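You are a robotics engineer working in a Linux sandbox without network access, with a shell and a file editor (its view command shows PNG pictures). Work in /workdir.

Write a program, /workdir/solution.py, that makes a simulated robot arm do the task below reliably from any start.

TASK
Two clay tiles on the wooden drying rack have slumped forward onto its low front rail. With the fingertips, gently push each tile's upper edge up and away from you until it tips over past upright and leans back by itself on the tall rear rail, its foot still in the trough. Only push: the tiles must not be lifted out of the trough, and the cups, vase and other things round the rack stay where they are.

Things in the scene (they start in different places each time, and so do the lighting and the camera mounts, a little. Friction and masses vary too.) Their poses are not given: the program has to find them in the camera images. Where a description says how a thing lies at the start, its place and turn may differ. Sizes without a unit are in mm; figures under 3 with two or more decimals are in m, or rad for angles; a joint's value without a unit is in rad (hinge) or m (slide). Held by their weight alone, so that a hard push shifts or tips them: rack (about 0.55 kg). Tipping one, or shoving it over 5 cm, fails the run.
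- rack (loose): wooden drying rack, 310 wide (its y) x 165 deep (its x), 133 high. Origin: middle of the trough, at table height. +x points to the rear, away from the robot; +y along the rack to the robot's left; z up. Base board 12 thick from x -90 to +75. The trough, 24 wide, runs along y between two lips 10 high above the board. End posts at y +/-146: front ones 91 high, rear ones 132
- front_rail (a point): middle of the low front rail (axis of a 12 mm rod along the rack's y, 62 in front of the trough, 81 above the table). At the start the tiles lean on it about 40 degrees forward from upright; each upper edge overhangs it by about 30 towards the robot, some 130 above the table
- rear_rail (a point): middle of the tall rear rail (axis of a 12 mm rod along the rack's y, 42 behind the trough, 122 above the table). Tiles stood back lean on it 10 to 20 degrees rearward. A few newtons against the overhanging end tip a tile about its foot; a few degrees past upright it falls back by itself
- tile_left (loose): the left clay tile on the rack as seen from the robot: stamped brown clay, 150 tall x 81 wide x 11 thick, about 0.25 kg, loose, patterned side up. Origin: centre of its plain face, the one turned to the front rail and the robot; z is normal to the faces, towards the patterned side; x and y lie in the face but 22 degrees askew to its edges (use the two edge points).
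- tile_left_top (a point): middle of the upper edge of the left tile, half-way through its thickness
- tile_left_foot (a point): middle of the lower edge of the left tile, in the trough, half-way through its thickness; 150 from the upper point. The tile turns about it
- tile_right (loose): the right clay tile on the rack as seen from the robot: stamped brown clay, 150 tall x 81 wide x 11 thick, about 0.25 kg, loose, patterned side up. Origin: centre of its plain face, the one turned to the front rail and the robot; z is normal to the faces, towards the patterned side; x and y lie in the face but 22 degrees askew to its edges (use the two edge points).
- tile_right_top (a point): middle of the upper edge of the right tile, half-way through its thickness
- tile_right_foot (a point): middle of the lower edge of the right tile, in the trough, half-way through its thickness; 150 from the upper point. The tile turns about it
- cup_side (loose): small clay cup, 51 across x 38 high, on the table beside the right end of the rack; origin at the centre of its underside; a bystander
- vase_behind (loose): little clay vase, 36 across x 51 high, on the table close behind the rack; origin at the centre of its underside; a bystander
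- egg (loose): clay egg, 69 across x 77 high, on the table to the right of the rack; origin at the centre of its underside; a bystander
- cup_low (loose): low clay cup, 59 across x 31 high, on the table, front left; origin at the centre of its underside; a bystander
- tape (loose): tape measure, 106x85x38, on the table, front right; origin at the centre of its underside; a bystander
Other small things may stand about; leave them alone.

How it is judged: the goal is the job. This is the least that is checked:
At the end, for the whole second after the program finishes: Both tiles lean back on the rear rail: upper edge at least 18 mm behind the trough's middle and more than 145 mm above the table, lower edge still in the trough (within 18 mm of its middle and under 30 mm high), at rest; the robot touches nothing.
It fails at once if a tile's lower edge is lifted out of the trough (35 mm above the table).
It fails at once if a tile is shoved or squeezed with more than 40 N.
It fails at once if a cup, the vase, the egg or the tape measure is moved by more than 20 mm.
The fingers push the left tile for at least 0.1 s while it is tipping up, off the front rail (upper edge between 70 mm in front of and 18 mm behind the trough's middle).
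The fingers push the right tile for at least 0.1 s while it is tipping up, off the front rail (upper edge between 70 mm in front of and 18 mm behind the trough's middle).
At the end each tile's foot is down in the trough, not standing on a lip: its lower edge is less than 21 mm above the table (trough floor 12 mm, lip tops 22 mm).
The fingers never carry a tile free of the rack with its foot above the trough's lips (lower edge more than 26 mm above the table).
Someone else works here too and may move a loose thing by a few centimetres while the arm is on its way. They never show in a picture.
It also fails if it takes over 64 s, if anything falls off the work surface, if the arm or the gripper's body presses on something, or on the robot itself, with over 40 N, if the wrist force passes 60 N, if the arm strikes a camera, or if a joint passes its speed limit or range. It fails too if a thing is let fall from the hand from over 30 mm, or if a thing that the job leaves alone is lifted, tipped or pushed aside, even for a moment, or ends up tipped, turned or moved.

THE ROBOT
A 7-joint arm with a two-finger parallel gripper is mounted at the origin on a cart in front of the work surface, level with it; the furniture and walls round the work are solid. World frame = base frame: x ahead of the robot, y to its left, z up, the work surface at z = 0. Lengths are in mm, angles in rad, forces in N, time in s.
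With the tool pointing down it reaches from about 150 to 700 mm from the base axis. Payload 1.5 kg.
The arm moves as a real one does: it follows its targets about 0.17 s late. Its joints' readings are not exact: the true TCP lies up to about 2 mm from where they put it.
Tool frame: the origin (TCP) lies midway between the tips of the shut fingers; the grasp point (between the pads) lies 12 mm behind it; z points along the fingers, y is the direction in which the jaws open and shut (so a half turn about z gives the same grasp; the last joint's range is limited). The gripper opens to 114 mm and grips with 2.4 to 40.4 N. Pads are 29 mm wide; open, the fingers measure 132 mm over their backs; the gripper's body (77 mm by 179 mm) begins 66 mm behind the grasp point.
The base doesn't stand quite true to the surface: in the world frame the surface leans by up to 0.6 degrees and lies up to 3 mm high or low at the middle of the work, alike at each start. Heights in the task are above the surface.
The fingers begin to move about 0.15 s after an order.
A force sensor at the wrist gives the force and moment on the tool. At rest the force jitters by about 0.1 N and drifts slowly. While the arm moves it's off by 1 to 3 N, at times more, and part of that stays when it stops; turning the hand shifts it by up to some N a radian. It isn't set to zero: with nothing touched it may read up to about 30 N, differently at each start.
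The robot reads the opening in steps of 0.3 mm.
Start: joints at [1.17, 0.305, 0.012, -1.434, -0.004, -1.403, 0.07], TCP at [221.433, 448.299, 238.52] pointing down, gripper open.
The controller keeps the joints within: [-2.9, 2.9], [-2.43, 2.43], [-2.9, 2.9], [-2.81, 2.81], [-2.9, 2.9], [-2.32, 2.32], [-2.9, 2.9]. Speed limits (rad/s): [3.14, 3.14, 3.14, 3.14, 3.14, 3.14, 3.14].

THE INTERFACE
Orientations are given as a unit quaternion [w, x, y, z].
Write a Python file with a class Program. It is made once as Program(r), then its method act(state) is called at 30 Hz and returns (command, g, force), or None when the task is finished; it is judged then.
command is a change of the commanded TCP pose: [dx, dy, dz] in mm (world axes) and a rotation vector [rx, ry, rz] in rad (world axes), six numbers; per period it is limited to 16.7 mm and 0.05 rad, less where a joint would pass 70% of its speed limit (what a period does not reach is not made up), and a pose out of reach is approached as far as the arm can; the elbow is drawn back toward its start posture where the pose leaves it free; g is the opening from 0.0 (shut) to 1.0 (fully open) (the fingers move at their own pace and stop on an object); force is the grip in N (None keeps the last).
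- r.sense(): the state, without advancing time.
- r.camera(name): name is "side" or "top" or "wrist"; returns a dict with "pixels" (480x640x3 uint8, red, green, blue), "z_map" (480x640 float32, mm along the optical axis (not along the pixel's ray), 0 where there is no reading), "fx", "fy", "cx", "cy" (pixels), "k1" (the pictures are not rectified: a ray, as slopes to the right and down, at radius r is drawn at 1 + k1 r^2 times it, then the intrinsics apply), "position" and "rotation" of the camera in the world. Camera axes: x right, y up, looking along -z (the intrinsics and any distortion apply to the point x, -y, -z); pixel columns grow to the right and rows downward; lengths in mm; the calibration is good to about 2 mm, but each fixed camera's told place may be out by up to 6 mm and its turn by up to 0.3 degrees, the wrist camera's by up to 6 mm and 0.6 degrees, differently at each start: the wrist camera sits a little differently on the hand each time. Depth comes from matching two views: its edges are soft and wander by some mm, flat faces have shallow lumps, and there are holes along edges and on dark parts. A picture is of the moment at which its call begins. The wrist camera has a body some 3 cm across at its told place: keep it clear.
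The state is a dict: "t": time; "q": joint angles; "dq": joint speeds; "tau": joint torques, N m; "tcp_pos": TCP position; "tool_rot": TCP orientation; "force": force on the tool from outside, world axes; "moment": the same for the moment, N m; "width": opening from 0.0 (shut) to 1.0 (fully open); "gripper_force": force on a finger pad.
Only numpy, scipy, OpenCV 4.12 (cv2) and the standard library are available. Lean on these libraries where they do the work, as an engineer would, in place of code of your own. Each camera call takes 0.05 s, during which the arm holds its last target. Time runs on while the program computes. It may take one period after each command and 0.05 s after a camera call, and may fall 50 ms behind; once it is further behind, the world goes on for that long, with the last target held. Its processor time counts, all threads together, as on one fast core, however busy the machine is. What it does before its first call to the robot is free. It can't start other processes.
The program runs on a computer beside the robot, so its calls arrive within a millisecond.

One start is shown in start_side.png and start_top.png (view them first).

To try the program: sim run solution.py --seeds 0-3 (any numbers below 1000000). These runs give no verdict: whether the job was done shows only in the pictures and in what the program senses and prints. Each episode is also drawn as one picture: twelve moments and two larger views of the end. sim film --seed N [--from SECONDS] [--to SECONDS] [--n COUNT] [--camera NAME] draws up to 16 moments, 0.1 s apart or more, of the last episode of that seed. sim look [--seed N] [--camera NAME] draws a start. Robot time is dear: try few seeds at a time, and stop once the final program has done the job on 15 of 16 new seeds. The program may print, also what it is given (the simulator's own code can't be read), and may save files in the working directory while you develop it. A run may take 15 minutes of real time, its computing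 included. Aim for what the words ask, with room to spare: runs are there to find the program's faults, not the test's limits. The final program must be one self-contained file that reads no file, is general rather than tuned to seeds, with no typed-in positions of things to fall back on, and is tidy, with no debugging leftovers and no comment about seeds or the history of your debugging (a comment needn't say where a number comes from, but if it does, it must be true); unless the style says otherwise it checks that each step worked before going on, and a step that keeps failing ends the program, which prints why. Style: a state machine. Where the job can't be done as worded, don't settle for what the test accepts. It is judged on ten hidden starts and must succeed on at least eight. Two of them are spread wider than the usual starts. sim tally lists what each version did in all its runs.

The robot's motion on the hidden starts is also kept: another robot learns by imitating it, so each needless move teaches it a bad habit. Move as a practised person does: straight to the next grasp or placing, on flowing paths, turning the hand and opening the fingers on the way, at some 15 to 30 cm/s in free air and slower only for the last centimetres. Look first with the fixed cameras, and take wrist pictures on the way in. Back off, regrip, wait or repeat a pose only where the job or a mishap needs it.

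View /workdir/start_side.png

View /workdir/start_top.png

```bash
cd /workdir; ls -la; sim --help; sim run --help; sim look --help; sim film --help; nproc; python3 -c "import matplotlib; print(matplotlib.__version__)"
```

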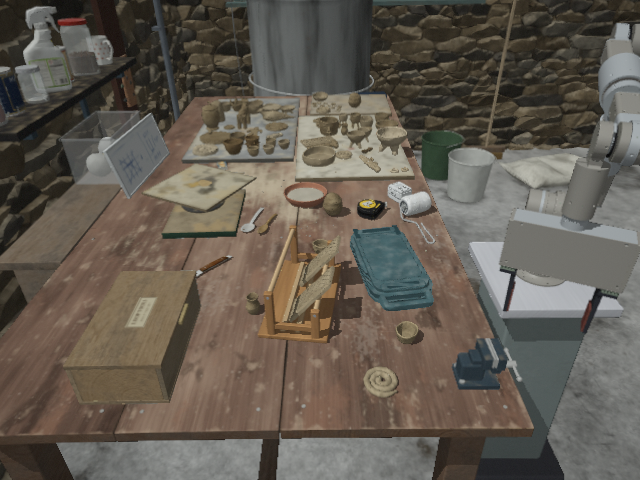

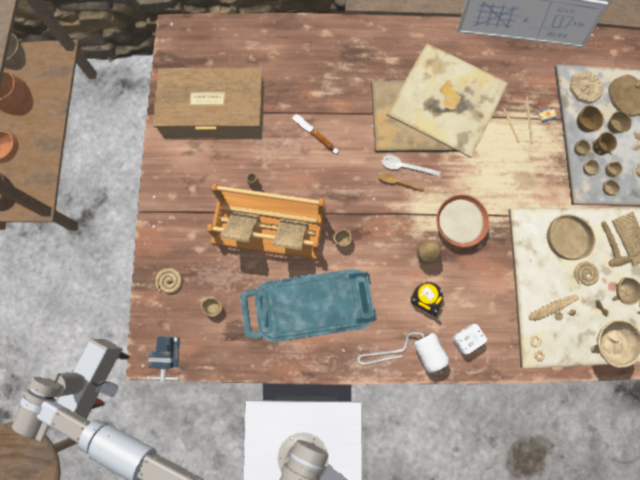

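```text
total 864
drwxr-xr-x  3 agent agent   4096 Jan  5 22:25 .
drwxr-xr-x 23 root  root    4096 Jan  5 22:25 ..
drwxr-xr-x  2 agent agent   4096 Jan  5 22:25 pics
-rw-r--r--  1 agent agent 449623 Jan  1  1970 start_side.png
-rw-r--r--  1 agent agent 420010 Jan  1  1970 start_top.png
usage: sim [-h] {run,look,film,tally} ...

positional arguments:
  {run,look,film,tally}

options:
  -h, --help            show this help message and exit
usage: sim run [-h] [--seeds SEEDS] [--film] program

positional arguments:
  program

options:
  -h, --help     show this help message and exit
  --seeds SEEDS
  --film
usage: sim look [-h] [--seed SEED] [--camera CAMERA]

options:
  -h, --help       show this help message and exit
  --seed SEED
  --camera CAMERA
usage: sim film [-h] [--seed SEED] [--from START] [--to STOP] [--n N]
                [--camera CAMERA]

options:
  -h, --help       show this help message and exit
  --seed SEED
  --from START
  --to STOP
  --n N
  --camera CAMERA
4
Traceback (most recent call last):
  File "<string>", line 1, in <module>
    import matplotlib; print(matplotlib.__version__)
    ^^^^^^^^^^^^^^^^^
ModuleNotFoundError: No module named 'matplotlib'
```

```bash
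cd /workdir; mkdir -p d; cat > probe.py <<'E'
import pickle,os,numpy as np
class Program:
    def __init__(s,r): s.r=r
    def act(s,st):
        d={n:s.r.camera(n) for n in ("top","side","wrist")}
        d['st']=st
        key="%.2f"%d['top']['position'][0]
        pickle.dump(d,open('/workdir/d/p_%s.pk'%key,'wb'))
        print(key,st)
        for n in ("top","side","wrist"): print(n,{k:v for k,v in d[n].items() if k not in('pixels','z_map')})
        return None
E
sim run probe.py --seeds 0-5; ls d pics
```

```text
seed 0: ran (1.45 s)
  peaks (forces smoothed over 0.04 s; joint_speed as a share of its limit): {'wrist_N': 0.67, 'joint_speed': 0.01}
  printed:
    309.93 {'t': 0.0, 'q': array([ 1.17177543e+00,  3.09254152e-01,  1.45625590e-02, -1.43865771e+00,
            7.86605620e-04, -1.40090720e+00,  6.86243157e-02]), 'dq': array([ 0.00656314, -0.00563166, -0.00339291,  0.00434109, -0.00737365,
            0.0068029 ,  0.00478862]), 'tau': array([-1.85356386e-01, -1.50860736e+01, -5.29734009e-01,  8.33013634e+00,
           -3.59261115e-01, -8.11539117e-04,  2.16804862e-02]), 'tcp_pos': array([217.75126725, 448.94381105, 234.35542817]), 'tool_rot': array([ 3.42041041e-06,  8.48068250e-01,  5.29868399e-01, -4.44103705e-03]), 'force': array([  3.71241948,   7.01727432, -11.74640704]), 'moment': array([ 0.16140913, -0.21434726, -0.07978273]), 'gripper_force': 0.0, 'width': 0.9998161764705883}
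    top {'fx': 524.5751662563393, 'fy': 524.5751662563393, 'cx': 314.47517411486564, 'cy': 243.1834254439669, 'k1': -0.12878277295286764, 'position': array([ 3.09933162e+02, -3.38232476e-01,  1.44617280e+03]), 'rotation': array([-0.70221738, -0.07032776,  0.07629679,  0.70436039])}
    side {'fx': 476.9236860934808, 'fy': 476.9236860934808, 'cx': 323.3365573326261, 'cy': 240.39984181578896, 'k1': 0.030157669233872666, 'position': array([ 596.84911096, 1100.75161399,  782.34620479]), 'rotation': array([0.01055588, 0.00365707, 0.49333043, 0.86977025])}
    wrist {'fx': 509.57495233272033, 'fy': 509.57495233272033, 'cx': 322.25429748004325, 'cy': 235.91285108350968, 'k1': -0.0619735353400671, 'position': array([230.4940703 , 524.06366717, 399.00353591]), 'rotation': array([ 0.96556649, -0.13040909,  0.03189451, -0.22283977])}
seed 1: ran (1.45 s)
  peaks (forces smoothed over 0.04 s; joint_speed as a share of its limit): {'wrist_N': 0.67, 'joint_speed': 0.01}
  printed:
    309.68 {'t': 0.0, 'q': array([ 1.17180086e+00,  3.09277457e-01,  1.45270955e-02, -1.43868302e+00,
            7.93789095e-04, -1.40083994e+00,  6.85740528e-02]), 'dq': array([ 0.00692327, -0.00471706,  0.00130565,  0.00647158, -0.00706452,
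            0.00493356,  0.00549418]), 'tau': array([-1.82189277e-01, -1.50625073e+01, -5.18404830e-01,  8.35818938e+00,
           -3.38268555e-01,  8.23957096e-03,  2.13115013e-02]), 'tcp_pos': array([217.75649198, 448.95272854, 234.33512859]), 'tool_rot': array([-7.59230468e-07,  8.48057567e-01,  5.29885568e-01, -4.43255100e-03]), 'force': array([ 1.01238902, -6.77390186, -3.0312398 ]), 'moment': array([-0.06721769,  0.0173045 , -0.08536353]), 'gripper_force': 0.0, 'width': 0.9998161764705883}
    top {'fx': 524.5751662563393, 'fy': 524.5751662563393, 'cx': 314.47517411486564, 'cy': 243.1834254439669, 'k1': -0.12878277295286764, 'position': array([ 309.67678332,  -11.05988094, 1441.76559755]), 'rotation': array([-0.69771563, -0.06106472,  0.06918005,  0.71040701])}
    side {'fx': 476.9236860934808, 'fy': 476.9236860934808, 'cx': 323.3365573326261, 'cy': 240.39984181578896, 'k1': 0.030157669233872666, 'position': array([ 614.60100965, 1105.90472205,  805.38374081]), 'rotation': array([0.01636131, 0.00916237, 0.48627096, 0.87360684])}
    wrist {'fx': 509.57495233272033, 'fy': 509.57495233272033, 'cx': 322.25429748004325, 'cy': 235.91285108350968, 'k1': -0.0619735353400671, 'position': array([230.49567901, 524.06268706, 399.00450491]), 'rotation': array([ 0.96556649, -0.13040909,  0.03189451, -0.22283977])}
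seed 2: ran (1.45 s)
  peaks (forces smoothed over 0.04 s; joint_speed as a share of its limit): {'wrist_N': 0.67, 'joint_speed': 0.01}
  printed:
    296.16 {'t': 0.0, 'q': array([ 1.17183508e+00,  3.09278327e-01,  1.45434506e-02, -1.43866008e+00,
            7.66122585e-04, -1.40081953e+00,  6.85909999e-02]), 'dq': array([ 0.01056105, -0.00373447,  0.00012253,  0.00254569, -0.00736853,
            0.00367697,  0.00473291]), 'tau': array([-1.85781531e-01, -1.50841385e+01, -5.53626528e-01,  8.32987928e+00,
           -3.52804876e-01,  7.87872089e-04, -3.81019270e-03]), 'tcp_pos': array([217.74857415, 448.97545261, 234.34347306]), 'tool_rot': array([-4.08383929e-06,  8.48047705e-01,  5.29901550e-01, -4.40879263e-03]), 'force': array([ -0.27862293,  -2.51210882, -10.10283815]), 'moment': array([ 0.10259983,  0.13637656, -0.03868138]), 'gripper_force': 0.0, 'width': 0.9998161764705883}
    top {'fx': 524.5751662563393, 'fy': 524.5751662563393, 'cx': 314.47517411486564, 'cy': 243.1834254439669, 'k1': -0.12878277295286764, 'position': array([ 296.1610274 ,  -18.38225202, 1470.78634773]), 'rotation': array([-0.69467452, -0.07100438,  0.07220145,  0.71216055])}
    side {'fx': 476.9236860934808, 'fy': 476.9236860934808, 'cx': 323.3365573326261, 'cy': 240.39984181578896, 'k1': 0.030157669233872666, 'position': array([ 619.64403681, 1100.81774494,  800.4691052 ]), 'rotation': array([1.53190248e-02, 4.76820692e-04, 4.85393247e-01, 8.74161596e-01])}
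    wrist {'fx': 509.57495233272033, 'fy': 509.57495233272033, 'cx': 322.25429748004325, 'cy': 235.91285108350968, 'k1': -0.0619735353400671, 'position': array([230.50521995, 524.05682346, 399.00983487]), 'rotation': array([ 0.96556649, -0.13040909,  0.03189451, -0.22283977])}
seed 3: ran (1.45 s)
  peaks (forces smoothed over 0.04 s; joint_speed as a share of its limit): {'wrist_N': 0.67, 'joint_speed': 0.01}
  printed:
    311.37 {'t': 0.0, 'q': array([ 1.17181042e+00,  3.09273752e-01,  1.45180519e-02, -1.43866297e+00,
            8.28014287e-04, -1.40085334e+00,  6.85990185e-02]), 'dq': array([ 0.00927554, -0.00324842, -0.00183933,  0.00311909, -0.00856167,
            0.00156577,  0.00441175]), 'tau': array([-1.61855594e-01, -1.50740749e+01, -5.41322822e-01,  8.30835730e+00,
           -3.53417557e-01,  1.44663437e-02,  2.62298888e-02]), 'tcp_pos': array([217.74699948, 448.95943244, 234.34341522]), 'tool_rot': array([-1.62398573e-05,  8.48065477e-01,  5.29872867e-01, -4.43744789e-03]), 'force': array([3.33777027, 0.04880482, 0.43324609]), 'moment': array([ 4.36573950e-05, -4.96653242e-02, -2.85225694e-02]), 'gripper_force': 0.0, 'width': 0.9998161764705883}
    top {'fx': 524.5751662563393, 'fy': 524.5751662563393, 'cx': 314.47517411486564, 'cy': 243.1834254439669, 'k1': -0.12878277295286764, 'position': array([ 311.3736529 ,  -18.84426085, 1465.59462611]), 'rotation': array([-0.69962212, -0.06627973,  0.06854733,  0.70812227])}
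    side {'fx': 476.9236860934808, 'fy': 476.9236860934808, 'cx': 323.3365573326261, 'cy': 240.39984181578896, 'k1': 0.030157669233872666, 'position': array([ 596.57309993, 1098.33859041,  797.35199943]), 'rotation': array([-0.0111861 ,  0.01078568,  0.48315842,  0.87539505])}
    wrist {'fx': 509.57495233272033, 'fy': 509.57495233272033, 'cx': 322.25429748004325, 'cy': 235.91285108350968, 'k1': -0.0619735353400671, 'position': array([230.49750281, 524.06087961, 399.00356832]), 'rotation': array([ 0.96556649, -0.13040909,  0.03189451, -0.22283977])}
seed 4: ran (1.45 s)
  peaks (forces smoothed over 0.04 s; joint_speed as a share of its limit): {'wrist_N': 0.67, 'joint_speed': 0.01}
  printed:
    311.84 {'t': 0.0, 'q': array([ 1.17180685e+00,  3.09278527e-01,  1.45362698e-02, -1.43864258e+00,
            7.99093644e-04, -1.40085507e+00,  6.85438354e-02]), 'dq': array([ 0.00831382, -0.00570534, -0.00248394,  0.0049219 , -0.00761714,
            0.0025709 ,  0.00440537]), 'tau': array([-1.77324355e-01, -1.51032108e+01, -5.49934713e-01,  8.33420107e+00,
           -3.64138159e-01,  3.18124258e-02, -9.51912578e-03]), 'tcp_pos': array([217.75270191, 448.96691607, 234.34892972]), 'tool_rot': array([-1.11690566e-05,  8.48045936e-01,  5.29904246e-01, -4.42508075e-03]), 'force': array([-8.37752707, -0.7572851 , -2.50153885]), 'moment': array([ 0.01902012,  0.24977721, -0.08314208]), 'gripper_force': 0.0, 'width': 0.9998161764705883}
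    top {'fx': 524.5751662563393, 'fy': 524.5751662563393, 'cx': 314.47517411486564, 'cy': 243.1834254439669, 'k1': -0.12878277295286764, 'position': array([ 311.84188787,  -12.87693348, 1438.35997338]), 'rotation': array([-0.6783076 , -0.07095777,  0.07699331,  0.72727974])}
    side {'fx': 476.9236860934808, 'fy': 476.9236860934808, 'cx': 323.3365573326261, 'cy': 240.39984181578896, 'k1': 0.030157669233872666, 'position': array([ 603.62252336, 1107.1792964 ,  806.01748834]), 'rotation': array([-0.01250069,  0.01089546,  0.49114159,  0.8709219 ])}
    wrist {'fx': 509.57495233272033, 'fy': 509.57495233272033, 'cx': 322.25429748004325, 'cy': 235.91285108350968, 'k1': -0.0619735353400671, 'position': array([230.49313108, 524.06462894, 399.0040933 ]), 'rotation': array([ 0.96556649, -0.13040909,  0.03189451, -0.22283977])}
seed 5: ran (1.45 s)
  peaks (forces smoothed over 0.04 s; joint_speed as a share of its limit): {'wrist_N': 0.67, 'joint_speed': 0.01}
  printed:
    286.48 {'t': 0.0, 'q': array([ 1.17181234e+00,  3.09251564e-01,  1.45296576e-02, -1.43870175e+00,
            8.03924352e-04, -1.40088702e+00,  6.85361334e-02]), 'dq': array([ 7.81793278e-03, -6.79475022e-03, -6.04435855e-04,  4.30269673e-03,
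           -7.47613621e-03, -4.18404170e-05,  2.97751647e-03]), 'tau': array([-1.67494911e-01, -1.51089347e+01, -5.28335826e-01,  8.29750987e+00,
           -3.68390753e-01, -5.06478017e-03,  3.12975367e-02]), 'tcp_pos': array([217.73862852, 448.93564921, 234.3409332 ]), 'tool_rot': array([ 6.68496870e-06,  8.48044164e-01,  5.29906858e-01, -4.45176489e-03]), 'force': array([ 1.55669612, -8.2358579 , -1.6281107 ]), 'moment': array([-0.4950857 , -0.15802734,  0.34722408]), 'gripper_force': 0.0, 'width': 0.9998161764705883}
    top {'fx': 524.5751662563393, 'fy': 524.5751662563393, 'cx': 314.47517411486564, 'cy': 243.1834254439669, 'k1': -0.12878277295286764, 'position': array([ 286.48181035,  -12.48213686, 1468.55298641]), 'rotation': array([-0.69059994, -0.07310196,  0.07829511,  0.71526058])}
    side {'fx': 476.9236860934808, 'fy': 476.9236860934808, 'cx': 323.3365573326261, 'cy': 240.39984181578896, 'k1': 0.030157669233872666, 'position': array([ 625.45323451, 1095.61206387,  791.25553748]), 'rotation': array([0.02501427, 0.00724773, 0.48353321, 0.87493851])}
    wrist {'fx': 509.57495233272033, 'fy': 509.57495233272033, 'cx': 322.25429748004325, 'cy': 235.91285108350968, 'k1': -0.0619735353400671, 'position': array([230.50442727, 524.05713099, 399.00889339]), 'rotation': array([ 0.96556649, -0.13040909,  0.03189451, -0.22283977])}
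6 run
d:
p_286.48.pk
p_296.16.pk
p_309.68.pk
p_309.93.pk
p_311.37.pk
p_311.84.pk

pics:
```

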